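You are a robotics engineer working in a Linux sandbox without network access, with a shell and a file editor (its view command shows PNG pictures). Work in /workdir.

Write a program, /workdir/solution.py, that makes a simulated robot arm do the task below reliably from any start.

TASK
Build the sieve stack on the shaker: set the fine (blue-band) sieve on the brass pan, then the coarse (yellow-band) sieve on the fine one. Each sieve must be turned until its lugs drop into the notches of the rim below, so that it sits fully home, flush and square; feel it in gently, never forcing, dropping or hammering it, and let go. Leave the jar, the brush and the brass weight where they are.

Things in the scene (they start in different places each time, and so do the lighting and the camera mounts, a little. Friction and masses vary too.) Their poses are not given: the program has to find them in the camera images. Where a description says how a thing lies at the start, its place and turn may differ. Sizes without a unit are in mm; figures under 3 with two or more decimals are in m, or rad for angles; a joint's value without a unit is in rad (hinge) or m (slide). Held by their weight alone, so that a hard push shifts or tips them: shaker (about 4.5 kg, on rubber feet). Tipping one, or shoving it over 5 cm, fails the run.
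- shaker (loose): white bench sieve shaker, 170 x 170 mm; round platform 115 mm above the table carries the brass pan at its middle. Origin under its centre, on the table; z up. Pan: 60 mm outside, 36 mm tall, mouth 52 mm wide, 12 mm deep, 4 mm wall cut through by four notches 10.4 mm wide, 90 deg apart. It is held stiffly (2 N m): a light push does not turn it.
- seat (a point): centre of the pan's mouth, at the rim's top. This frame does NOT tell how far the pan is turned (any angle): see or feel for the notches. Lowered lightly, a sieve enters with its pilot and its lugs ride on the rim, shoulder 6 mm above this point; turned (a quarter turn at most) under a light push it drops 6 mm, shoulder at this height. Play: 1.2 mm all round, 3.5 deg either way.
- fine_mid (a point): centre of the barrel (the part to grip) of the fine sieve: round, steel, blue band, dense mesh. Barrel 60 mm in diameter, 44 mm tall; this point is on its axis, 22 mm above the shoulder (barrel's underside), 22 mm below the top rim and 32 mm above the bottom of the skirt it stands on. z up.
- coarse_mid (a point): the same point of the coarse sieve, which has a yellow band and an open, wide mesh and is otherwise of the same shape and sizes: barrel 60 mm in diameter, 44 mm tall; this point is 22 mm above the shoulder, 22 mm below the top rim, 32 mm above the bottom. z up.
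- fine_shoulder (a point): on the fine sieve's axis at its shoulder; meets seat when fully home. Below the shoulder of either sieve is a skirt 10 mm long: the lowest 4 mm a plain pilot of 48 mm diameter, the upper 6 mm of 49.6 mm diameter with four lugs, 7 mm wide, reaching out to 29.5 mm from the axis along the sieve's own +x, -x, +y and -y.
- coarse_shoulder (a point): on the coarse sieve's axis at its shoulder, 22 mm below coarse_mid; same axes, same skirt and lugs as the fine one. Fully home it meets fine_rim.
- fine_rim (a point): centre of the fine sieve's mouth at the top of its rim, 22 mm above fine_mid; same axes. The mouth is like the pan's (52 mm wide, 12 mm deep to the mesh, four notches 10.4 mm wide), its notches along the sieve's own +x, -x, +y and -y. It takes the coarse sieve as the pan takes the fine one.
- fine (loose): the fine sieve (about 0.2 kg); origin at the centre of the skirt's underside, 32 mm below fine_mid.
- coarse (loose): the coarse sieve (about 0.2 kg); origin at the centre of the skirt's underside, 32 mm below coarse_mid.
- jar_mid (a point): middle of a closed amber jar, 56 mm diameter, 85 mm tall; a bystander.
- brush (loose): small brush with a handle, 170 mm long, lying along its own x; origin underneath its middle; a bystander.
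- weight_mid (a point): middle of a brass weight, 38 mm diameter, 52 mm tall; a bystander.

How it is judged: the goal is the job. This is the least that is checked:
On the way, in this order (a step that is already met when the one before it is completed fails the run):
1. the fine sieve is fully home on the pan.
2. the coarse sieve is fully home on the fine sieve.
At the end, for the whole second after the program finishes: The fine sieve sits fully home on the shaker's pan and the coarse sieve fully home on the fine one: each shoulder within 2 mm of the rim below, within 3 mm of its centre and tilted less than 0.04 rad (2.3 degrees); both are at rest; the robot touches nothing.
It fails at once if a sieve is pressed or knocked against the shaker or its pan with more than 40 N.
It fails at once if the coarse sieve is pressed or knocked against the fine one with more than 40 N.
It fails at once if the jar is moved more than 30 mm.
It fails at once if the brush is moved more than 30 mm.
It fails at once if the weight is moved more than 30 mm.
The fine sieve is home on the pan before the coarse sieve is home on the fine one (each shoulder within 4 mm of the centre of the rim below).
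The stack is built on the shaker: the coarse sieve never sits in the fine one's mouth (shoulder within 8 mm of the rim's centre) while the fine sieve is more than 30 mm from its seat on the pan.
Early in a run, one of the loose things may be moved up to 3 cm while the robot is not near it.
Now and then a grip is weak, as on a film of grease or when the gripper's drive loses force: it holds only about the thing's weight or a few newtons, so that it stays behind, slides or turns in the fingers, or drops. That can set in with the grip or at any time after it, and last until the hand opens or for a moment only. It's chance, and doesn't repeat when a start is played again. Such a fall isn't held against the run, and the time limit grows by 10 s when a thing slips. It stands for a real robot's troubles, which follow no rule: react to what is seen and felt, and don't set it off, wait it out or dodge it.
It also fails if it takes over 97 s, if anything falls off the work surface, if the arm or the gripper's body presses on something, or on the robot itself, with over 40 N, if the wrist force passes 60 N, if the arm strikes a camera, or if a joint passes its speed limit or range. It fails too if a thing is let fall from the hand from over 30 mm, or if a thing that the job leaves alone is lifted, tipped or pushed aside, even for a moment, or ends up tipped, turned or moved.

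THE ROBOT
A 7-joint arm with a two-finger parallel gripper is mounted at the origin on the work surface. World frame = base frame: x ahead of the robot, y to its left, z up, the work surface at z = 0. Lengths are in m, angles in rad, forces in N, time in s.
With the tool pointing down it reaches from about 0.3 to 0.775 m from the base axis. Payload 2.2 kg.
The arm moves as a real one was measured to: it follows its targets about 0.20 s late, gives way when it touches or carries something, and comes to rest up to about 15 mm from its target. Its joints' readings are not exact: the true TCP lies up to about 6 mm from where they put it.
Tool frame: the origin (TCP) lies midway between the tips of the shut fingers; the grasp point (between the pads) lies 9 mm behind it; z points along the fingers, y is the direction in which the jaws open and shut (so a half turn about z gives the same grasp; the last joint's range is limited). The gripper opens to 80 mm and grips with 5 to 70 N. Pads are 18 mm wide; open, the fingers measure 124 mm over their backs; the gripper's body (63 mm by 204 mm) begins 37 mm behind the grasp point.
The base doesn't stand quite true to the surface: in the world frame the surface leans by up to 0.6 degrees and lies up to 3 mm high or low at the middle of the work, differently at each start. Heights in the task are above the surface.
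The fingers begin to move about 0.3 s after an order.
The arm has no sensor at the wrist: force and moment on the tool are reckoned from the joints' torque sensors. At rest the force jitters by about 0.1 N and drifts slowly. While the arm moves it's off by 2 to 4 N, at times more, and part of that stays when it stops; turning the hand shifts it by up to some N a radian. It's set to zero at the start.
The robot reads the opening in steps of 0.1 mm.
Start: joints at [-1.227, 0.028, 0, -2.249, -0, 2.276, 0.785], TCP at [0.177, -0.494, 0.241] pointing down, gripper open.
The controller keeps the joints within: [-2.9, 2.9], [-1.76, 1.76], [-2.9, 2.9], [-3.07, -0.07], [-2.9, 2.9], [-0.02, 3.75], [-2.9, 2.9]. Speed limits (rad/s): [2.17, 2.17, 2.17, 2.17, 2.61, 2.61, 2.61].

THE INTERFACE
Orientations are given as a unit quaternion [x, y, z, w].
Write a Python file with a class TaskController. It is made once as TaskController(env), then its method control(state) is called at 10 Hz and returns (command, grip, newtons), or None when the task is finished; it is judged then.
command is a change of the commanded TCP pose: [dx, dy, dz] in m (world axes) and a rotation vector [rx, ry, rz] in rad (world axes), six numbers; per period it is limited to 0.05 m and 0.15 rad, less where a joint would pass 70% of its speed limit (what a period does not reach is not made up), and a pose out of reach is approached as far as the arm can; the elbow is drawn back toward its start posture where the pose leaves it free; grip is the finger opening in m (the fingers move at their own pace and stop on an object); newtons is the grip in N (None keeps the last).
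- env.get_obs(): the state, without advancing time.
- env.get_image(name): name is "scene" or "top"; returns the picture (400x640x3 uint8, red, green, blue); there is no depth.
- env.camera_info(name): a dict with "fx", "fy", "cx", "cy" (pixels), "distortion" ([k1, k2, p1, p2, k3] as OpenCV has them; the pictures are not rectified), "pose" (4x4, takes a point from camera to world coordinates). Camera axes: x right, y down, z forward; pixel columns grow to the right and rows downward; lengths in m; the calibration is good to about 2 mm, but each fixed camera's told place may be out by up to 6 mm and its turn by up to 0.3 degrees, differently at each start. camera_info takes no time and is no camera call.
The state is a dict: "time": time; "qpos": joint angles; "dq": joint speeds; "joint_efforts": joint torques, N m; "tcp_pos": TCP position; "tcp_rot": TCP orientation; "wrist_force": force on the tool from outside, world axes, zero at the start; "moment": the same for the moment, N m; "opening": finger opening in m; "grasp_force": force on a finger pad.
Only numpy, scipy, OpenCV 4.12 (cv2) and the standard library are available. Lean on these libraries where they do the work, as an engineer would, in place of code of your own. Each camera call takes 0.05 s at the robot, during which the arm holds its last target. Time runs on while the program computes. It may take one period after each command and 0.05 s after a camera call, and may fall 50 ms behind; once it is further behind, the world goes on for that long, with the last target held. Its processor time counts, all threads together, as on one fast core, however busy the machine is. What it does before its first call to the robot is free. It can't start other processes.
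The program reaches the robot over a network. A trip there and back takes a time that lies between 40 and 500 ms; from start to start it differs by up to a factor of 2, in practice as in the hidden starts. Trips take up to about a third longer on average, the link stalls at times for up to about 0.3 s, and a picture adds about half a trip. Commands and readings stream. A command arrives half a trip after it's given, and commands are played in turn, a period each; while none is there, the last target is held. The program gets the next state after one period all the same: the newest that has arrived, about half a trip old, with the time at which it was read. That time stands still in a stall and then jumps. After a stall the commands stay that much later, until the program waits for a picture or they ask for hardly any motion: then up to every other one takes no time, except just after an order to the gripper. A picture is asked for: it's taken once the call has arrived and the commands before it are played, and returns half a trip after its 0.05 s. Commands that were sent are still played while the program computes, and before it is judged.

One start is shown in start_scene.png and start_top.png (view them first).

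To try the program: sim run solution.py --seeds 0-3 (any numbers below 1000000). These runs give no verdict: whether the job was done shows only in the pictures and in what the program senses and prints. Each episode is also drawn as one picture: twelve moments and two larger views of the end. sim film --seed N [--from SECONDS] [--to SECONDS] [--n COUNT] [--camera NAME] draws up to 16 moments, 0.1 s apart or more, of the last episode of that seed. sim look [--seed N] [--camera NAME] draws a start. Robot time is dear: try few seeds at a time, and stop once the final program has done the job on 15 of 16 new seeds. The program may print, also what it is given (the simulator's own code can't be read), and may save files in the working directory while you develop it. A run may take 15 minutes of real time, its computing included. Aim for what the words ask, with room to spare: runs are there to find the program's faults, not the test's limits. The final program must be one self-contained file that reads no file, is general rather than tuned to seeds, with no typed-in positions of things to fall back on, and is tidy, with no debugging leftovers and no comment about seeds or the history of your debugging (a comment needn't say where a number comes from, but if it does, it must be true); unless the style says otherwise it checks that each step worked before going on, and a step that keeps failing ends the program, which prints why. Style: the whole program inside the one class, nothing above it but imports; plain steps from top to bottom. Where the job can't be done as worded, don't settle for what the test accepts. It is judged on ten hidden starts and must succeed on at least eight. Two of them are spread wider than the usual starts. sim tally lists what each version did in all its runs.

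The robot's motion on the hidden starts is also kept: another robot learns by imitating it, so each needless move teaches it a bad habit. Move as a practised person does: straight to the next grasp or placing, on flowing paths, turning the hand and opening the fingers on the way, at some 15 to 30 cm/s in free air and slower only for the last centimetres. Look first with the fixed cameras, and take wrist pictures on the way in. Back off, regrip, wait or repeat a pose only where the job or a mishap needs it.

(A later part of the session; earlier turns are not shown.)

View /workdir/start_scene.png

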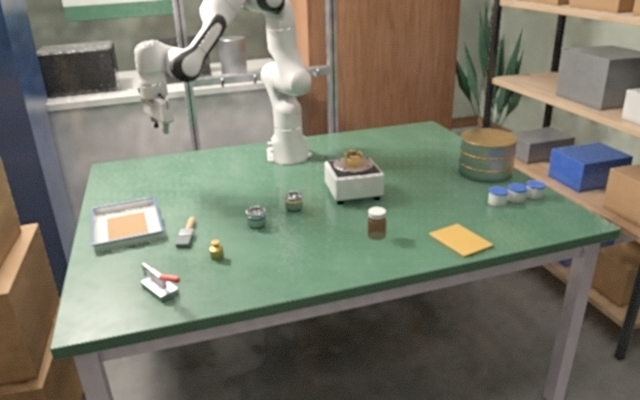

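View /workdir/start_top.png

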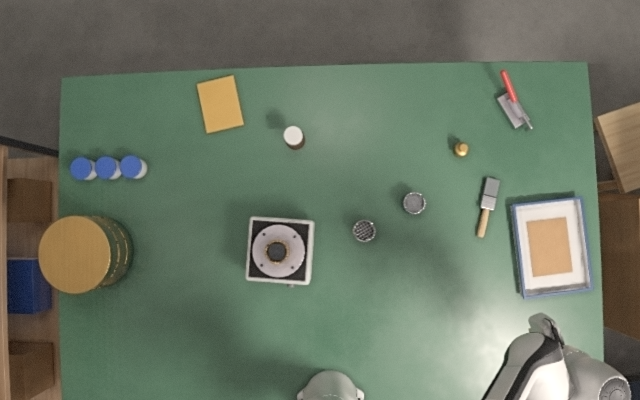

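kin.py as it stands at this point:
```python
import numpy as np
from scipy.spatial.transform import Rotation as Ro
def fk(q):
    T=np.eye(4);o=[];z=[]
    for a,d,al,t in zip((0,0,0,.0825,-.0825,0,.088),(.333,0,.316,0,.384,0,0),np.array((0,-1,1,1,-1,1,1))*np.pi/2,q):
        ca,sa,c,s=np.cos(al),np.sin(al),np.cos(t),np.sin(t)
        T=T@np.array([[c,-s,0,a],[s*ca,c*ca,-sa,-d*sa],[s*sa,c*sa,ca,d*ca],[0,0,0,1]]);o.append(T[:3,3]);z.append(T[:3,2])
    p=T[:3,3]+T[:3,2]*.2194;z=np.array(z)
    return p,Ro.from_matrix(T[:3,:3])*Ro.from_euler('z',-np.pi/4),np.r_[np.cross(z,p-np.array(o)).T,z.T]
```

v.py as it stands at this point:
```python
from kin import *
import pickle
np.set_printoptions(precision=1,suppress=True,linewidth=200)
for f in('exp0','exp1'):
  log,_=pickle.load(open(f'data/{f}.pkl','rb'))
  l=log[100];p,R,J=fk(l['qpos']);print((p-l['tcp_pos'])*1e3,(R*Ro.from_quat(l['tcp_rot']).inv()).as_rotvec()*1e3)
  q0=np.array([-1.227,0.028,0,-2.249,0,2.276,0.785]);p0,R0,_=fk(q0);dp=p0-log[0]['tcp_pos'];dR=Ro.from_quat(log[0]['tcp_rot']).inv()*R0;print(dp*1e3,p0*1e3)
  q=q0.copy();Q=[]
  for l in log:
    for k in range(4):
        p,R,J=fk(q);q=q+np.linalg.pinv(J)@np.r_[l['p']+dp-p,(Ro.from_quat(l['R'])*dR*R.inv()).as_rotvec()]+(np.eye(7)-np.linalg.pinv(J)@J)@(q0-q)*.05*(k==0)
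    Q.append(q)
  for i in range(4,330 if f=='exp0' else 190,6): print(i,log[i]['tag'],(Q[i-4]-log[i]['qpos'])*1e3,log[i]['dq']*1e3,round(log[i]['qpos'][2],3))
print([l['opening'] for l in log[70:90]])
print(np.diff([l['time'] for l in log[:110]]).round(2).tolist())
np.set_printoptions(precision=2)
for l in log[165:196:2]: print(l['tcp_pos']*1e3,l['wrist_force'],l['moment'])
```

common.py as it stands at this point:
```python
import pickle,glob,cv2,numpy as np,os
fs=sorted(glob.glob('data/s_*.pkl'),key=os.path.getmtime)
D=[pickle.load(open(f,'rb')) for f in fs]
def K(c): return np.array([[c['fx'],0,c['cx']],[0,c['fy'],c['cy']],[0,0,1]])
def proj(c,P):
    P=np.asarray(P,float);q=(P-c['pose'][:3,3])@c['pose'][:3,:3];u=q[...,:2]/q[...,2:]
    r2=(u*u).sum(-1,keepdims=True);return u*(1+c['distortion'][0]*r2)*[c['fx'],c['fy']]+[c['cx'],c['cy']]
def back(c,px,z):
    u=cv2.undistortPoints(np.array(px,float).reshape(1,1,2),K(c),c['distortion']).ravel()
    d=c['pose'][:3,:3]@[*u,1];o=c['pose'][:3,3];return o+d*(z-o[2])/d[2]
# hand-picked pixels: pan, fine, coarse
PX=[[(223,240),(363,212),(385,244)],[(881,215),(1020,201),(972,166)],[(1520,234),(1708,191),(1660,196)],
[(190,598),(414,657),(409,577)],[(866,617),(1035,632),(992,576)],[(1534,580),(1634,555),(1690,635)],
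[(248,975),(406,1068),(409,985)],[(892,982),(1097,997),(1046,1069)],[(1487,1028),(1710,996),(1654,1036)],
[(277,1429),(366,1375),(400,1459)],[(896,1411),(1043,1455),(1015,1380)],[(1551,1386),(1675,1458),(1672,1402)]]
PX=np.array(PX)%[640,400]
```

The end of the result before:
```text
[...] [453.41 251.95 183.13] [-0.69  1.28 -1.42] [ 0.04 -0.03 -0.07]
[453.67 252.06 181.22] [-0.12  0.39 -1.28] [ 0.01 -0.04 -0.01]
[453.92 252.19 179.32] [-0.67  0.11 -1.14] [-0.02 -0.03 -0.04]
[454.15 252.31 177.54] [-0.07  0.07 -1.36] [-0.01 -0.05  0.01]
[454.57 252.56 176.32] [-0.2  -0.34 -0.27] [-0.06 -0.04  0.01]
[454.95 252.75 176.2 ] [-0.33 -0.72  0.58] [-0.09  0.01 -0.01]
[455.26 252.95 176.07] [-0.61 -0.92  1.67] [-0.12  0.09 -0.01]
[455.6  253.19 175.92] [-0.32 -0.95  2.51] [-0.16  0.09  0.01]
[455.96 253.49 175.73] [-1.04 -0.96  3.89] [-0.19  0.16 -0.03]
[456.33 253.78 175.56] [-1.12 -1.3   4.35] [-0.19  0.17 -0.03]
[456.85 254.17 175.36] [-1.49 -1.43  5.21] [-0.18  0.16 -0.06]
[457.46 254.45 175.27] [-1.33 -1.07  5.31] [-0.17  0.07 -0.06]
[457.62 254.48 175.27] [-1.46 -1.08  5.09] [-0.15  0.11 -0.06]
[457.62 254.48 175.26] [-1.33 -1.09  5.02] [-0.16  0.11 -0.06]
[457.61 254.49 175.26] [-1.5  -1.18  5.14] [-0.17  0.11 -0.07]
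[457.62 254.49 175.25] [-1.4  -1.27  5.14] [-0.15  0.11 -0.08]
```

```bash
cd /workdir; cat > v.py <<'E'
from kin import *
import pickle
np.set_printoptions(precision=2,suppress=True,linewidth=200)
for f in('exp0',):
  log,_=pickle.load(open(f'data/{f}.pkl','rb'))
  q0=np.array([-1.2271,0.028,0,-2.249,0,2.2765,0.7854]);p0,R0,_=fk(q0);dp=np.array([0,0,.0012]);dR=Ro.from_quat(log[0]['tcp_rot']).inv()*R0
  for i in list(range(32,50,3))+list(range(66,86,6))+list(range(102,106,3))+list(range(131,378,5)):
    l=log[i];c=log[i-4];_,_,J=fk(l['qpos'])
    e=np.r_[c['p']+dp-l['tcp_pos'],(Ro.from_quat(c['R'])*dR*Ro.from_quat(l['tcp_rot']).inv()).as_rotvec()]
    K=np.diag([40,30,50,25,35,25,10])+J.T@np.diag([400,400,400,15,15,15])@J
    print(i,l['tag'],K@np.linalg.pinv(J)@e,((log[i+1]['qpos']-log[i-1]['qpos'])*5e3).round())
E
python3 v.py
```

```text
32 go [ 0.37 -0.76  0.12  1.85  0.02  1.14  0.27] [ 72.  -0. -70.   4.  -0.  -0.  -0.]
35 servo [ 0.18 -0.87  0.47  1.85  0.46  1.18  0.22] [ 71.  -0. -66.   2.  17.   3.   0.]
38 servo [ 0.09 -0.96  0.63  1.83  0.5   1.16  0.06] [ 76.   3. -69.   4.  32.   8.  -0.]
41 servo [ 0.11 -0.3   0.65  1.9   0.44  1.22 -0.03] [ 69.  42. -60.  26.  24.  20.   0.]
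44 servo [ 0.06 -0.44  0.71  1.99  0.39  1.23 -0.12] [ 60.  48. -55.  32.  24.  18.   0.]
47 servo [ 0.01 -0.54  0.79  1.96  0.33  1.22 -0.23] [ 50.  25. -45.  20.  25.   8.  -0.]
66 down [-0.09 -0.84  0.66  2.02  0.03  1.23 -0.26] [ 19.   7. -16.  11.  20.   1. -14.]
72 close [-0.12 -0.71  0.64  1.79  0.04  1.17 -0.26] [ 2.  0. -2.  0.  3.  0. -3.]
78 close [-0.11 -0.73  0.63  1.8   0.03  1.18 -0.26] [ 12.  -0. -10.   0.  13.  -0.  -9.]
84 close [-0.11 -0.74  0.63  1.8   0.03  1.18 -0.26] [ 9. -0. -7.  0. 10. -0. -7.]
102 lift [ 0.41 -1.17  0.75  0.53  0.96 -0.46 -0.43] [ 1.  0.  0.  0. -0. -6. -0.]
105 go [ 0.38 -1.19  0.72  0.56  0.96 -0.43 -0.43] [ 9. -0. -8.  0.  1. -0. -1.]
131 go [ 0.31 -0.63  0.27  2.02 -0.11  1.02  0.27] [ 80.   2. -88.   3.  -0.   0.   0.]
136 servo [ 0.27 -0.65  0.26  2.    0.04  1.01  0.26] [ 68.   0. -69.   1.  -0.  -0.   0.]
141 servo [ 0.27 -0.48  0.23  2.13  0.02  1.25  0.29] [ 63.  49. -59.  23.  -0.  23.   0.]
146 servo [ 0.28 -0.63  0.21  2.17 -0.03  1.28  0.34] [ 47.  24. -46.  16.  -0.   8.   0.]
151 down [ 0.28 -0.63  0.24  2.07  0.12  1.25  0.32] [ 60.   0. -59.   2.   0.   0.   0.]
156 down [ 0.32 -0.56  0.28  1.87  0.16  1.23  0.31] [ 33.  23. -33.  -0.  -0.  21.   0.]
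161 down [ 0.32 -0.56  0.29  1.63  0.2   1.2   0.31] [ 30.  22. -30.   0.  -0.  22.  -0.]
166 down [ 0.33 -0.54  0.3   1.41  0.24  1.17  0.3 ] [ 30.  27. -30.   0.   0.  27.  -0.]
171 down [ 0.34 -0.49  0.31  1.18  0.27  1.14  0.3 ] [ 20.  22. -20.   0.  -0.  22.  -0.]
176 down [ 0.34 -0.48  0.33  0.98  0.31  1.11  0.29] [ 16.  22. -16.  -0.   0.  22.   0.]
181 down [ 0.35 -0.44  0.34  0.78  0.33  1.09  0.29] [ 12.  20. -12.   0.   0.  20.   0.]
186 down [ 0.35 -0.43  0.35  0.62  0.36  1.06  0.28] [ 11.  22. -11.   0.   0.  22.   0.]
191 down [ 0.35 -0.38  0.37  0.45  0.38  1.04  0.28] [ 10.  23. -10.  -0.   0.  23.   0.]
196 down [ 0.35 -0.36  0.37  0.31  0.4   1.02  0.28] [ 8. 22. -8. -0. -0. 22.  0.]
201 down [ 0.35 -0.38  0.38  0.25  0.41  1.    0.28] [ 6. 21. -7. -3.  0. 24.  0.]
206 down [ 0.35 -0.16  0.38  0.12  0.41  1.04  0.28] [ 2.  9. -3. -0. -0. 11. -0.]
211 hold [ 0.35  0.16  0.38 -0.06  0.42  1.05  0.28] [ 4. 20. -4. -2.  0. 21.  0.]
216 hold [ 0.36 -0.44  0.41  0.28  0.44  1.02  0.28] [ 4.  4. -4. -0.  0.  4. -0.]
221 slide [ 0.35 -0.44  0.43  0.27  0.48  1.    0.27] [ 6. -0. -5.  0.  0.  0.  0.]
226 slide [ 0.35 -0.43  0.45  0.63  0.47  1.06  0.24] [ 0.  1. -7.  0. -0.  3.  0.]
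231 slide [ 0.21 -0.56  0.4   2.08  0.46  1.25  0.1 ] [ -0.  17. -10.  25.   0.  -0.  -0.]
236 slide [ 0.05 -0.52  0.34  2.04  0.44  1.   -0.02] [-0. 17. -4. 21. -0.  0.  0.]
241 slide [ 0.42 -0.55  0.7   1.2   0.47  0.8  -0.01] [ 1.  0. -0. -0. -0.  0.  0.]
246 slide [ 1.63 -0.58  1.86 -1.93  0.59  0.21  0.17] [ 34.  -0.   0. -54.   0.  11.  -0.]
251 slide [ 1.07 -2.42  1.21 -0.82  0.72  0.67  0.39] [ 20. -46.   0. -65.  -0.  19.  19.]
256 slide [ 0.51 -2.18  0.65  0.25  0.69  0.88  0.35] [ 0. -0.  0. -0.  0.  2. -0.]
261 slide [-0.34 -2.21 -0.18  1.85  0.64  1.16  0.28] [ -0.  -0. -10.   2.   0.   4.  -0.]
266 slide [-0.46 -1.63 -0.22  2.41  0.63  1.09  0.15] [-0. -0. -9. 17.  0. -0. -0.]
271 slide [ 0.05 -1.07  0.32  1.98  0.66  0.87  0.14] [ 0.  0. -0.  5.  0.  0. -0.]
276 slide [ 1.31 -0.54  1.53  2.08  0.75  0.76  0.29] [13.  3. -0. 11.  0. -0.  0.]
281 slide [ 1.12 -0.45  1.31  1.95  0.79  0.57  0.37] [14. 14.  1. 17. -0.  0. 15.]
286 slide [ 0.26 -0.49  0.47  1.38  0.75  0.42  0.3 ] [ 0. -0. -2. -0. -0.  0. -0.]
291 slide [-0.49 -0.64 -0.03 -0.2   0.58  0.15 -0.16] [-36.   0. -16. -18.   0.  -0.   0.]
296 slide [-0.5  -1.76  0.11 -0.13  0.48  0.46 -0.43] [-14.   0.  -3.  -8.  -0.  -0. -16.]
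301 slide [-0.21 -1.9   0.39  0.09  0.5   0.54 -0.41] [-0.  0. -0. -0.  0.  0.  0.]
306 slide [ 0.89 -1.94  1.41  1.    0.57  0.73 -0.24] [ 3.  0. 16.  0. -0.  0. -0.]
311 turn [ 0.7  -1.92  1.08  1.74  0.66  0.86  0.02] [10.  0.  4.  2. -0.  0. -0.]
316 turn [ 0.79 -1.92  1.59  1.84 -0.05  0.9  -1.07] [  -0.   -0.    9.    0.   -0.   -0. -266.]
321 turn [ 0.24 -1.93  1.    1.83 -0.16  0.91 -1.1 ] [ -14.    0.   18.   -0.    0.    0. -253.]
326 turn [ 0.24 -1.93  0.89  1.83 -0.32  0.92 -1.08] [ -22.   -0.   22.    0.    0.   -0. -290.]
331 turn [ 0.22 -1.93  0.79  1.82 -0.47  0.93 -1.08] [ -17.    0.   17.    0.   -0.    0. -267.]
336 turn [ 0.22 -1.93  0.72  1.81 -0.59  0.95 -1.08] [ -14.   -0.   14.    0.    0.    0. -267.]
341 turn [ 0.21 -1.93  0.66  1.8  -0.69  0.96 -1.09] [ -12.   -0.   12.   -0.    0.    0. -268.]
346 turn [ 0.18 -1.93  0.57  1.8  -0.73  0.97 -1.03] [ -11.    0.   11.    0.    0.    0. -291.]
351 turn [ 0.21 -1.93  0.59  1.79 -0.82  0.98 -1.09] [  -9.    0.    9.   -0.    0.   -0. -280.]
356 turn [ 0.2  -1.93  0.57  1.78 -0.86  0.99 -1.09] [  -7.   -0.    7.    0.   -0.    0. -280.]
361 turn [ 0.21 -1.93  0.55  1.78 -0.89  1.   -1.09] [  -9.   -0.    9.   -0.   -0.   -0. -408.]
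366 turn [ 0.23 -1.93  0.59  1.77 -0.94  1.   -1.14] [  -5.   -0.    5.   -0.   -0.   -0. -280.]
371 hold [ 0.21 -1.92  0.54  1.76 -0.92  1.01 -1.09] [  -4.    0.    4.   -0.   -0.    0. -257.]
376 hold [-0.02 -1.93  0.06  1.77 -0.58  1.01 -0.51] [ -0.   0.  -0.  -0.   0.   0. -22.]
```

```bash
cd /workdir; cat > per.py <<'E'
from common import *
from scipy.optimize import minimize
import time
ND=.008
def draw(c,top,height,turn,origin,n,nd=None):
    nd=nd or ND
    S=4;can=np.zeros((n*S,n*S),np.uint8)
    def px(r,dz,a):
        P=top+np.stack([r*np.cos(a),r*np.sin(a),np.full(a.shape,-dz)],-1)
        return np.round(((proj(c,P)-origin+.5)*S-.5)*16).astype(np.int32)
    full=np.linspace(0,2*np.pi,40)
    def drum(r,lo,hi,l): cv2.fillConvexPoly(can,cv2.convexHull(np.r_[px(r,lo,full),px(r,hi,full)]),l,shift=4)
    drum(.03,height,.021,1)
    drum(.03,.021,.013,2)
    drum(.03,.013,nd,3)
    drum(.03,nd,nd,4)
    drum(.026,nd,nd,5)
    m=np.zeros_like(can);cv2.fillConvexPoly(m,px(.026,.012,full),1,shift=4);can[(m>0)&(can==5)]=6
    arcs=(turn or 0)+np.arange(4)[:,None]*np.pi/2+(np.linspace(.2,np.pi/2-.2,9) if turn is not None else np.linspace(0,np.pi/2,9))
    for dz in np.linspace(nd,0,6):
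        for r0,r1,l in ((.026,.028,5),(.028,.03,3)) if dz else ((.0263,.0297,7),):
            for p in np.concatenate([px(r0,dz,arcs),px(r1,dz,arcs[:,::-1])],1): cv2.fillPoly(can,[p],l,shift=4)
    cov=np.dstack([cv2.resize((can==l).astype(np.float32),(n,n),interpolation=cv2.INTER_AREA) for l in range(8)])
    return cov
def fit(c,img,top,height,sig,H=(3,1,1,1,1,1,1,2),nd=None):
    n=37;ctr=proj(c,top-[0,0,.015]);origin=ctr-(n-1)/2
    im=np.log(img.astype(np.float32)+10)
    im=cv2.transform(im,np.array([[.33,.33,.33],[CW,-CW,0],[CW/2,CW/2,-CW]]))
    yy,xx=np.mgrid[:n,:n];u=proj(c,top)-origin;ph=np.arctan2(yy-u[1],xx-u[0])
    def design(turn):
        cov=cv2.GaussianBlur(draw(c,top,height,turn,origin,n,nd),(0,0),sig)
        return cov,np.dstack([cov[...,l]*f for l in range(8) for f in [1]+[g(k*ph) for k in range(1,H[l]+1) for g in(np.cos,np.sin)]])
    cov,A=design(None);mask=cv2.dilate((cov[...,0]<.5).astype(np.uint8),cv2.getStructuringElement(cv2.MORPH_ELLIPSE,(5,5)))>0
    def mk(A):
        A=A[mask];P=np.linalg.solve(A.T@A+.02*np.eye(A.shape[1]),A.T)
        def cost(s):
            M=np.array([[1,0,origin[0]+s[0]],[0,1,origin[1]+s[1]]])
            y=cv2.warpAffine(im,M,(n,n),flags=cv2.INTER_CUBIC|cv2.WARP_INVERSE_MAP)[mask];y=y-y.mean(0)
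            return ((y-A@(P@y))**2).sum()
        return cost
    def opt(cost,s,h): return minimize(cost,s,method='Nelder-Mead',options=dict(initial_simplex=s+h*np.array([[0,0],[1,0],[0,1]]),xatol=.04,fatol=1e9)).x
    cost=mk(A);g=np.mgrid[-4:5,-4:5].reshape(2,-1).T*1.;s=opt(cost,min(g,key=cost),.5)
    T=np.radians(np.arange(0,90,5));C=[mk(design(t)[1]) for t in T]
    s=opt(min(C,key=lambda f:f(s)),s,.3)
    e=np.log([f(s) for f in C])
    return s,e-e.min()
def mesh(c,img,top):
    g=np.arange(-24,25)*.001;X,Y=np.meshgrid(g,g);P=top+np.dstack([X,Y,X*0-.012])
    v=cv2.remap(img.mean(2).astype(np.float32),proj(c,P).astype(np.float32),None,cv2.INTER_LANCZOS4)
    w=np.clip((.023-np.hypot(X,Y))/.008,0,1);m=(v*w).sum()/w.sum();F=np.abs(np.fft.fftshift(np.fft.fft2((v/m-1)*w,(256,256))))/w.sum()
    f=(np.arange(256)-128)/256;U,V=np.meshgrid(f,f);F[np.hypot(U,V)<.1]=0;k=F.argmax()
    return np.degrees(np.arctan2(V.flat[k],U.flat[k]))%90,1/np.hypot(U.flat[k],V.flat[k]),F.max()
CW=1.5
if __name__=='__main__':
  for d,px in zip(D,PX):
    out=''
    for k,(p,z,h) in enumerate(zip(px,(.151,.054,.054),(.036,.044,.044))):
        top=back(d['top_i'],p,z);t=time.time()
        s,e=fit(d['top_i'],d['top'][0],top,h,.55);top=back(d['top_i'],p+s,z)
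        s2,e2=fit(d['scene_i'],d['scene'][0],top,h,.8)
        out+='| %s %2d %.2f  %s %2d %.2f >%2d '%(s.round(1),e.argmin()*5,e.mean(),s2.round(1),e2.argmin()*5,e2.mean(),(e+e2).argmin()*5)
        if k: out+='M%.0f %.1f %.3f'%mesh(d['top_i'],d['top'][0],top)
    print(out,round(time.time()-t,2))
E
OMP_NUM_THREADS=1 python3 per.py
```

```text
| [-1.1 -0.4]  0 0.17  [-0.8  4.5] 15 0.21 >85 | [ 0.2 -0.4] 20 0.33  [-2.4 -1.7]  5 0.03 >20 M44 9.3 0.011| [ 0.3 -0.3] 20 0.22  [-1.9 -3.3] 30 0.12 >20 M28 8.1 0.069 0.25
| [-0.8 -0.2] 10 0.20  [-3.6 -5.2] 50 0.14 >50 | [ 1.  -0.7]  5 0.21  [2.9 4.3] 45 0.09 > 5 M19 8.3 0.007| [ 0.3 -0.3] 60 0.12  [2.8 4.4] 15 0.10 >60 M60 7.9 0.081 0.25
| [8.8 5.2] 15 0.08  [-18.7  -8.3] 20 0.02 >20 | [0.5 1. ]  0 0.16  [ 2.6 -0.4] 85 0.05 > 0 M42 8.6 0.009| [0.  0.2] 75 0.06  [ 1.6 -4.1] 70 0.13 >70 M75 8.2 0.066 0.25
| [0.2 0.1] 45 0.23  [-0.4 -1.1] 50 0.31 >45 | [1.4 1. ] 25 0.15  [ 4.8 -1.8] 20 0.06 >20 M54 9.4 0.011| [0.6 0. ] 65 0.29  [ 4.5 -6.6] 75 0.09 >65 M65 7.7 0.036 0.27
| [-2.6 -1.8]  0 0.11  [-2.2 -3.5]  0 0.40 > 0 | [-0.4  0.3] 50 0.29  [-0.5  5.5] 75 0.21 >50 M63 7.2 0.007| [ 0.9 -1.1] 50 0.05  [-0.3 -0.7] 70 0.39 >70 M68 7.9 0.065 0.25
| [-0.5  0.9] 80 0.08  [-0.6 -1.1] 85 0.71 >85 | [ 2.6 -0.3] 30 0.16  [-0.7 -4.8] 35 0.07 >30 M2 7.8 0.008| [0.5 0.5] 65 0.06  [-0.8 -5. ] 50 0.05 >60 M68 7.9 0.098 0.26
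| [-0.5 -0.7] 35 0.10  [0.8 2.2] 45 0.72 >45 | [-1.2 -1.5] 85 0.08  [-0.2 -0.4] 15 0.07 >15 M54 9.9 0.017| [1.2 0.9] 70 0.15  [1.  0.5] 35 0.09 >75 M72 7.9 0.060 0.23
| [-2.1  5. ] 50 0.06  [-4.5  0.6] 10 0.08 >10 | [1.3 1.9]  0 0.15  [ 3.7 -2.6]  0 0.05 > 0 M49 9.3 0.013| [0.3 0.1] 80 0.16  [1.7 0.8]  0 0.18 >85 M81 7.9 0.049 0.19
| [-3.  1.] 40 0.10  [-4.4 -2.3] 70 0.16 >70 | [-0.2  0.9] 75 0.15  [0.1 1. ] 75 0.21 >75 M58 7.0 0.009| [-0.   0.7] 25 0.08  [0.7 1.9] 20 0.48 >20 M20 8.0 0.071 0.21
| [10.4 -6.6] 75 0.11  [ 0.5 -4. ] 70 0.32 >70 | [ 0.9 -1. ]  0 0.28  [ 0.4 -4.6] 35 0.11 > 0 M21 10.0 0.007| [-0.6 -0.1]  0 0.06  [-1.3 -1.5] 85 0.17 > 0 M0 8.3 0.093 0.23
| [-0.3  0.9] 75 0.10  [2.6 0.1] 80 0.34 >80 | [0.1 0.1] 40 0.23  [ 1.1 -2.4] 40 0.21 >40 M81 9.7 0.005| [ 0.1 -1.6] 25 0.14  [2.1 4.2] 10 0.08 >15 M28 8.1 0.061 0.23
| [ 0.6 -1.8] 45 0.07  [ 0.6 -0.1] 30 0.44 >30 | [ 0.4 -1.2] 60 0.31  [-2. -2.] 35 0.03 >60 M13 10.0 0.008| [-0.1  0.1] 50 0.13  [-1.7  3. ] 50 0.16 >50 M49 8.0 0.056 0.15
```

```bash
cd /workdir; cat > per2.py <<'E'
from common import *
from scipy.optimize import least_squares
def samp(c,img,P): return cv2.remap(img.astype(np.float32),proj(c,P).astype(np.float32),None,cv2.INTER_CUBIC)
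def grey(v): return -(v[...,1]-(v[...,0]+v[...,2])/2)/(v.sum(-1)/3+10)
def lum(v): return v.mean(-1)
def circle(c,img,ctr,R,feat,thick,spans=(.008,.004)):
    a=np.linspace(0,2*np.pi,72,endpoint=False);n=np.c_[np.cos(a),np.sin(a),0*a]
    for span in spans:
        v=c['pose'][:3,3]-ctr;r0=R+thick*np.maximum(0,n@v/v[2]);d=np.linspace(-span,span,33)
        g=-np.gradient(feat(samp(c,img,ctr+n[:,None]*(r0[:,None]+d)[...,None])),axis=1)
        w=np.maximum(g-.6*g.max(1,keepdims=True),0)+1e-9;e=w@d/w.sum(1)
        A=np.c_[n[:,:2],np.ones(72)];f=least_squares(lambda x:A@x-e*1e3,np.zeros(3),loss='cauchy',f_scale=.6)
        ctr=ctr+[*f.x[:2]/1e3,0]
    return ctr,R*1e3+f.x[2],np.mean(abs(f.fun)<1)
def rect(c,img,ctr,h,N=300):
    g=np.linspace(h,-h,N);Y,X=np.meshgrid(g,g);return np.clip(samp(c,img,ctr+np.dstack([X,Y,0*X])),0,255).astype(np.uint8)
def locate(d,px):
    c=d['top_i'];im=d['top'][0]
    p=back(c,px[0],.151)-[0,0,.036]
    return [circle(c,im,p,.066,lum,.006)]+[circle(c,im,back(c,q,.054),.031,grey,.012) for q in px[1:]]
if __name__=='__main__':
  T=[]
  for d,px in zip(D,PX):
    o=locate(d,px);print([(round(r,1),round(q,2)) for _,r,q in o])
    for (p,r,q),h in zip(o,(.08,.04,.04)):
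        im=rect(d['top_i'],d['top'][0],p,h);cv2.circle(im,(149*16+8,149*16+8),int((r if h>.05 else 30)/1e3/h*150*16),(255,0,0),1,cv2.LINE_AA,4)
        if h>.05:
            u=back(d['top_i'],proj(d['top_i'],p+[0,0,.036]),.115)-p;cv2.circle(im,(int(150-u[1]/h*150),int(150-u[0]/h*150)),int(.031/h*150),(0,0,255))
        T.append(im)
  cv2.imwrite('pics/z0.png',np.vstack([np.hstack(T[i:i+6]) for i in range(0,36,6)])[...,::-1])
  for f,d in(('exp0',D[1]),('exp1',D[0])):
    from scipy.spatial.transform import Rotation as Ro
    for tag,t,s,o in pickle.load(open(f'data/{f}.pkl','rb'))[1]:
        p=o['tcp_pos']-Ro.from_quat(o['tcp_rot']).apply([0,0,.3]);q,r,k=circle(d['top_i'],t,p,.033,lambda v:-lum(v),0,(.016,.008,.004))
        print(tag,((q-p)*1e3).round(1),round(r,1),round(k,2))
E
python3 per2.py | sed 's/np.float64//g'
```

View /workdir/pics/z0.png

```text
[((67.8), (0.86)), ((31.0), (0.82)), ((31.1), (0.72))]
[((68.2), (0.96)), ((31.3), (0.71)), ((31.9), (0.71))]
[((67.6), (0.93)), ((31.1), (0.67)), ((31.6), (0.79))]
[((67.6), (0.94)), ((30.9), (0.62)), ((31.1), (0.65))]
[((67.7), (0.96)), ((31.0), (0.78)), ((31.7), (0.86))]
[((68.0), (1.0)), ((31.5), (0.68)), ((31.9), (0.56))]
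[((68.0), (1.0)), ((31.1), (0.67)), ((31.8), (0.78))]
[((67.9), (0.99)), ((31.0), (0.71)), ((31.4), (0.76))]
[((67.7), (0.9)), ((30.9), (0.81)), ((31.4), (0.83))]
[((67.8), (0.99)), ((31.4), (0.74)), ((31.9), (0.6))]
[((67.8), (0.99)), ((30.9), (0.83)), ((31.5), (0.79))]
[((67.8), (1.0)), ((31.4), (0.88)), ((31.5), (0.75))]
servo [2.9 2.3 0. ] 33.1 0.88
down [2.7 2.4 0. ] 33.0 1.0
close [2.7 2.4 0. ] 32.9 0.96
lift [3.3 2.1 0. ] 33.2 0.86
servo [ 5.3 -2.4  0. ] 32.3 0.58
hold [ 4.7 -2.4  0. ] 32.6 0.6
slide [ 4.9 -2.5  0. ] 32.5 0.57
hold [ 5.2 -1.9  0. ] 32.5 0.68
servo [-5.5  9.2  0. ] 32.7 0.81
down [-5.6  9.4  0. ] 32.7 0.92
close [-5.6  9.4  0. ] 32.8 0.9
lift [-5.1  8.6  0. ] 32.8 0.89
servo [-4.   2.2  0. ] 32.1 0.69
hold [-4.3  2.9  0. ] 32.5 0.72
slide [-4.1  2.9  0. ] 32.5 0.72
hold [-4.1  3.3  0. ] 32.7 0.68
```

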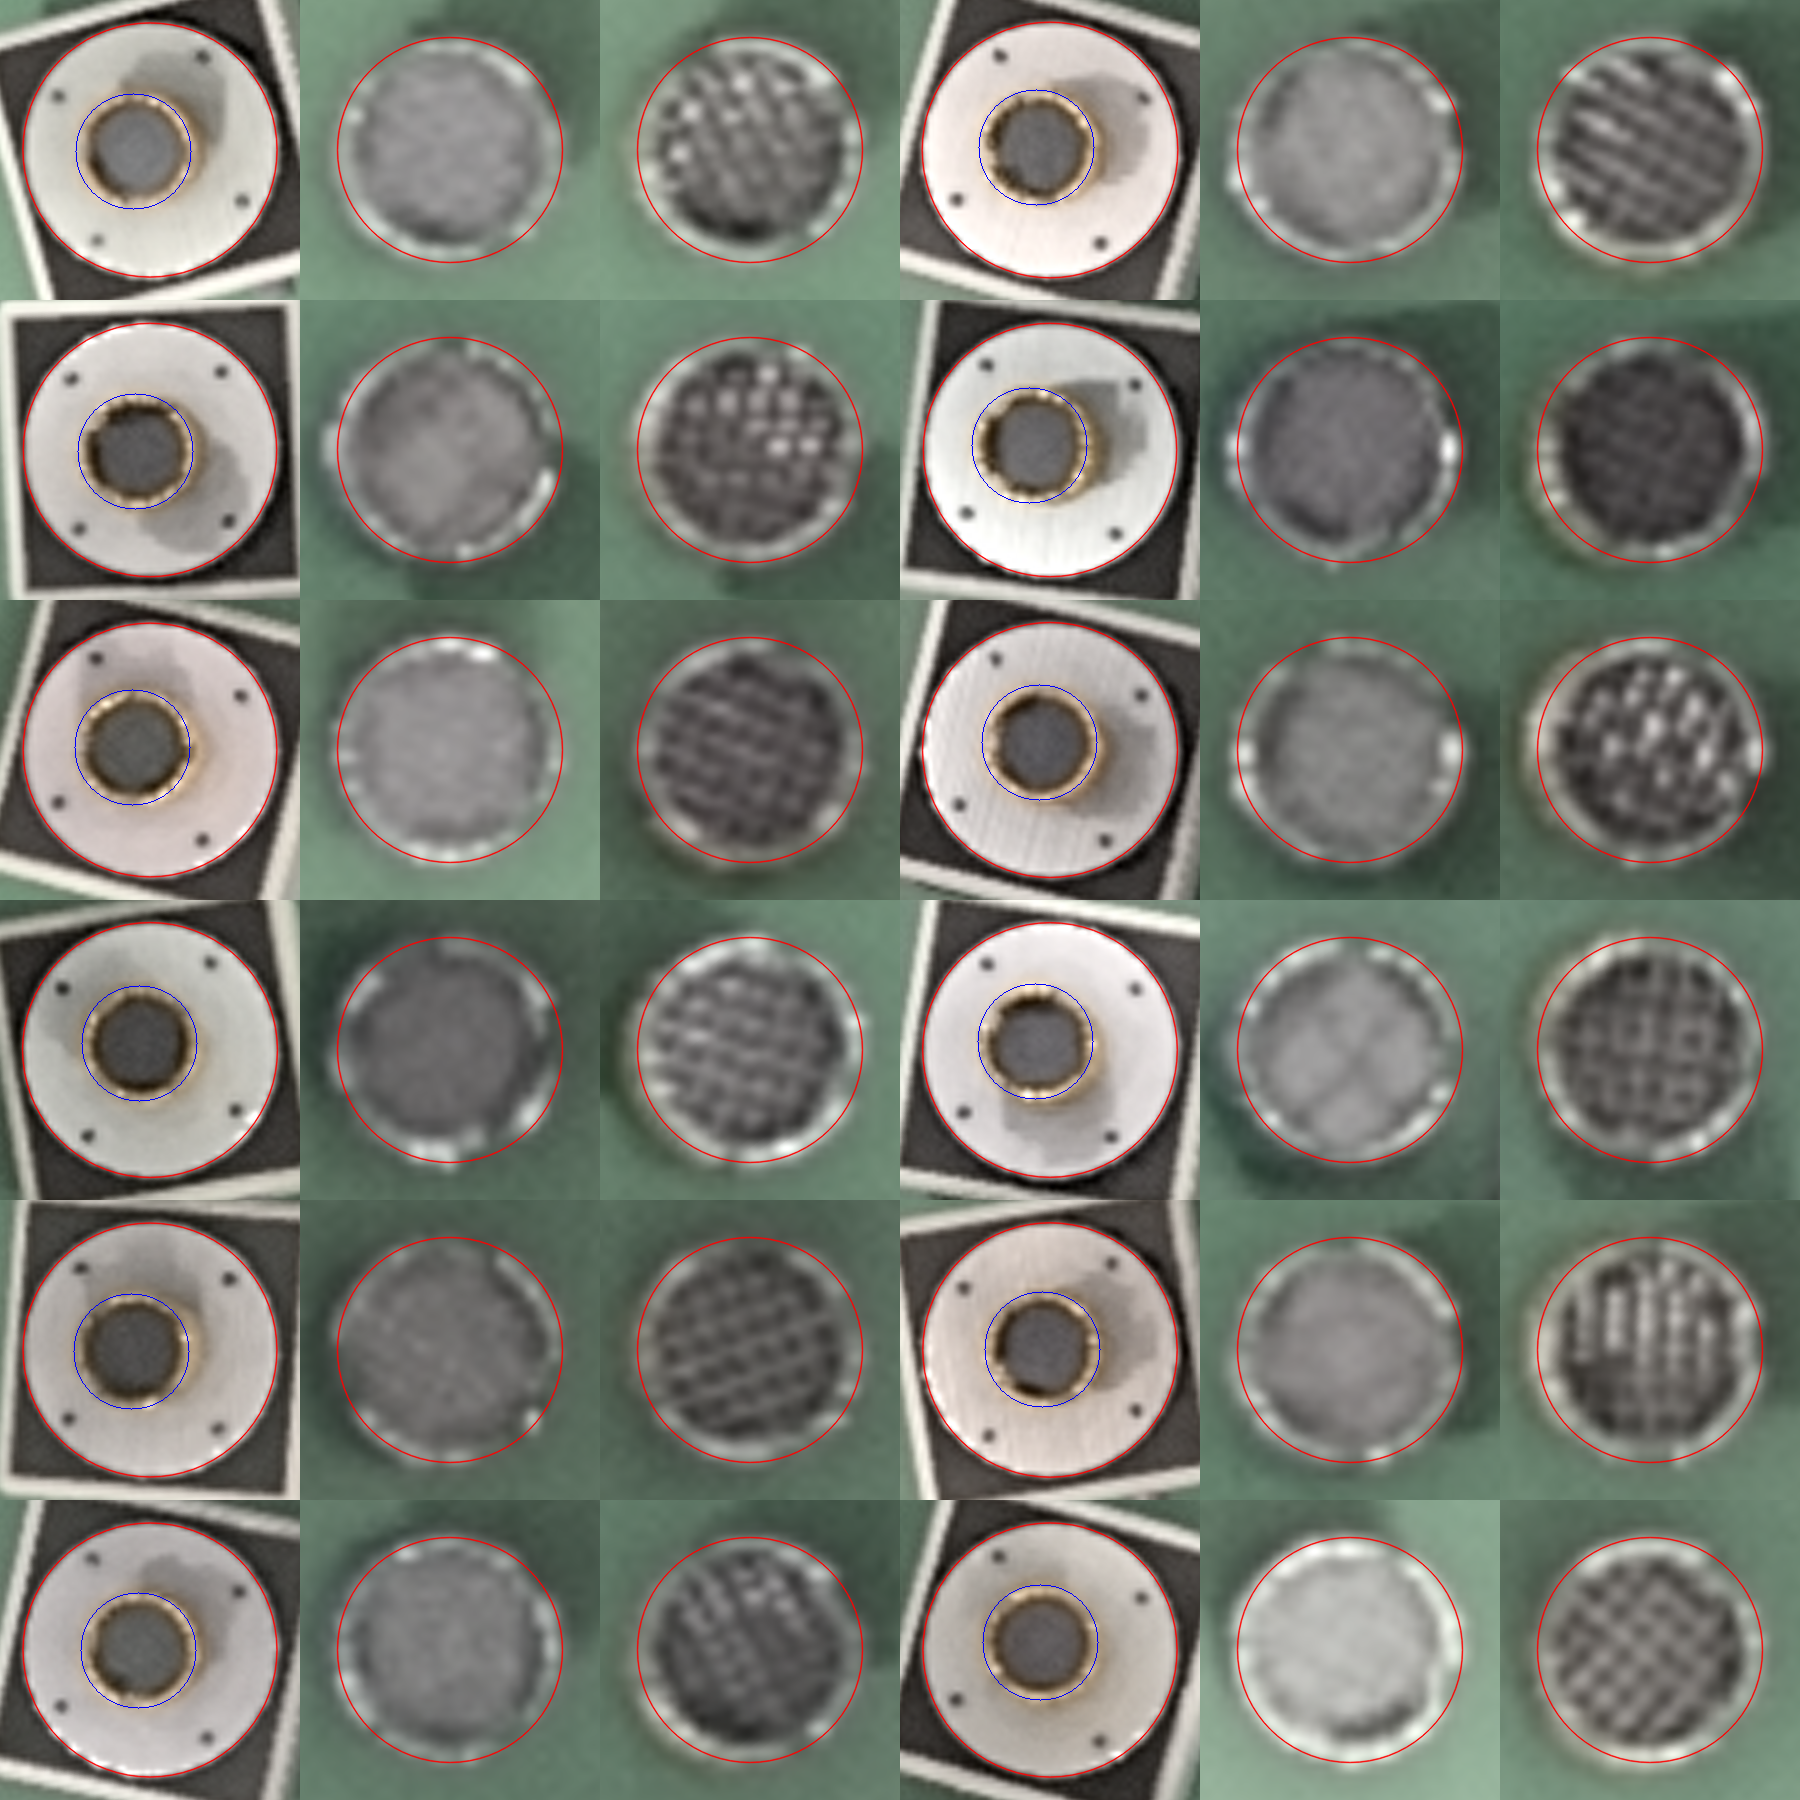

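```bash
cd /workdir; cat > per3.py <<'E'
from per import *
from per2 import circle,lum,grey,samp
def locate(d,px):
    c=d['top_i'];im=d['top'][0]
    p=back(c,px[0],.151)-[0,0,.036]
    return [circle(c,im,p,.068,lum,.006)[0]+[0,0,.036]]+[circle(c,im,back(c,q,.054),.031,grey,t)[0] for q,t in zip(px[1:],(.006,.012))]
def fit2(c,img,top,height,sig,H,rng,step,s0=(0,0),CW=1.5,nd=.008,T=np.arange(0,90,5)):
    n=37;ctr=proj(c,top-[0,0,.015]);origin=ctr-(n-1)/2
    im=np.log(img.astype(np.float32)+10)
    im=cv2.transform(im,np.array([[.33,.33,.33],[CW,-CW,0],[CW/2,CW/2,-CW]]))
    yy,xx=np.mgrid[:n,:n];u=proj(c,top)-origin;ph=np.arctan2(yy-u[1],xx-u[0])
    cov=draw(c,top,height,None,origin,n,nd);mask=cv2.dilate((cov[...,0]<.5).astype(np.uint8),cv2.getStructuringElement(cv2.MORPH_ELLIPSE,(7,7)))>0
    g=np.arange(-rng,rng+1e-6,step);S=np.array([(a,b) for a in g for b in g])+s0
    Y=np.hstack([cv2.warpAffine(im,np.c_[np.eye(2),origin+s],(n,n),flags=cv2.INTER_LANCZOS4|cv2.WARP_INVERSE_MAP)[mask] for s in S]);Y-=Y.mean(0)
    E=[]
    for t in np.radians(T):
        cov=cv2.GaussianBlur(draw(c,top,height,t,origin,n,nd),(0,0),sig)
        A=np.dstack([cov[...,l]*f for l in range(8) for f in [1]+[g(k*ph) for k in range(1,H[l]+1) for g in(np.cos,np.sin)]])[mask]
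        r=Y-A@np.linalg.solve(A.T@A+.3*np.eye(A.shape[1]),A.T@Y)
        E.append(np.log((r**2).sum(0).reshape(-1,3).sum(1)/(Y**2).sum(0).reshape(-1,3).sum(1)))
    E=np.array(E);return S[E.min(0).argmin()],E.min(1)-E.min()
if __name__=='__main__':
  for d,px in zip(D,PX):
    out=''
    for k,(top,h) in enumerate(zip(locate(d,px),(.036,.046,.046))):
        s,e=fit2(d['top_i'],d['top'][0],top,h,.55,(3,1,1,1,1,1,1,2),.25,.25)
        s2,_=fit2(d['scene_i'],d['scene'][0],top,h,.8,(2,0,0,0,0,0,0,0),7,1,T=[0,30,60])
        s2,e2=fit2(d['scene_i'],d['scene'][0],top,h,.8,(3,0,0,0,0,1,0,1),.66,.33,s2)
        out+='| %2d %.2f  %4.1f %4.1f %2d %.2f >%2d '%(e.argmin()*5,e.mean(),*s2,e2.argmin()*5,e2.mean(),(e+e2).argmin()*5)
        if k==2: out+='M%.0f'%mesh(d['top_i'],d['top'][0],top)[0]
    print(out)
E
OMP_NUM_THREADS=1 python3 per3.py
```

```text
|  0 0.09  -2.0  1.3 85 0.10 >85 | 25 0.13  -2.7  3.3 25 0.15 >25 | 25 0.07  -2.3  4.0 30 0.11 >30 M28
| 10 0.13  -1.0 -5.0 10 0.18 >10 | 10 0.23  -0.3 -2.3 15 0.15 >10 | 65 0.09  -0.7 -2.3 60 0.23 >65 M60
| 60 0.10   0.0  1.3 55 0.29 >60 |  0 0.18   1.3  3.7  0 0.10 > 0 | 70 0.04   1.7  1.3 65 0.07 >70 M76
| 40 0.11  -2.0 -1.0 45 0.20 >45 | 20 0.20  -0.3 -2.3 45 0.03 >20 | 65 0.27  -2.0  3.3 70 0.12 >65 M65
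| 85 0.08  -1.0 -3.0 85 0.34 >85 | 50 0.26  -0.7 -2.0 55 0.17 >50 | 50 0.07   0.0 -0.7 70 0.13 >65 M67
| 85 0.05   0.7 -3.0 75 0.23 >80 | 25 0.22   0.3  1.7 20 0.13 >25 | 65 0.07   1.3  2.7 70 0.06 >65 M68
| 35 0.03   0.7  0.7 50 0.15 >50 | 25 0.11   1.3  3.7 15 0.11 >15 | 70 0.15   2.3  6.7 20 0.04 >70 M72
| 65 0.07   1.7 -3.0 60 0.27 >60 | 85 0.19   2.3  0.7  0 0.25 > 0 | 80 0.12   2.0  0.7 85 0.14 >85 M81
| 40 0.10   0.0  5.0 80 0.05 >40 | 70 0.17   0.0  0.7 75 0.15 >75 | 85 0.04   0.3  0.7 20 0.22 >20 M20
| 25 0.04  -1.3 -3.7 65 0.08 >65 |  5 0.17  -0.7  2.3 85 0.06 > 5 |  5 0.05  -1.7  7.7 65 0.04 > 0 M0
| 75 0.06   2.0  0.3 80 0.17 >75 | 40 0.20   1.3  2.3 25 0.03 >40 | 25 0.06   2.0  1.3 30 0.20 >25 M27
| 45 0.04  -1.3 -1.3 45 0.06 >45 | 65 0.22  -1.7  2.0 75 0.15 >75 | 50 0.10  -1.3  3.0 50 0.08 >50 M49
```

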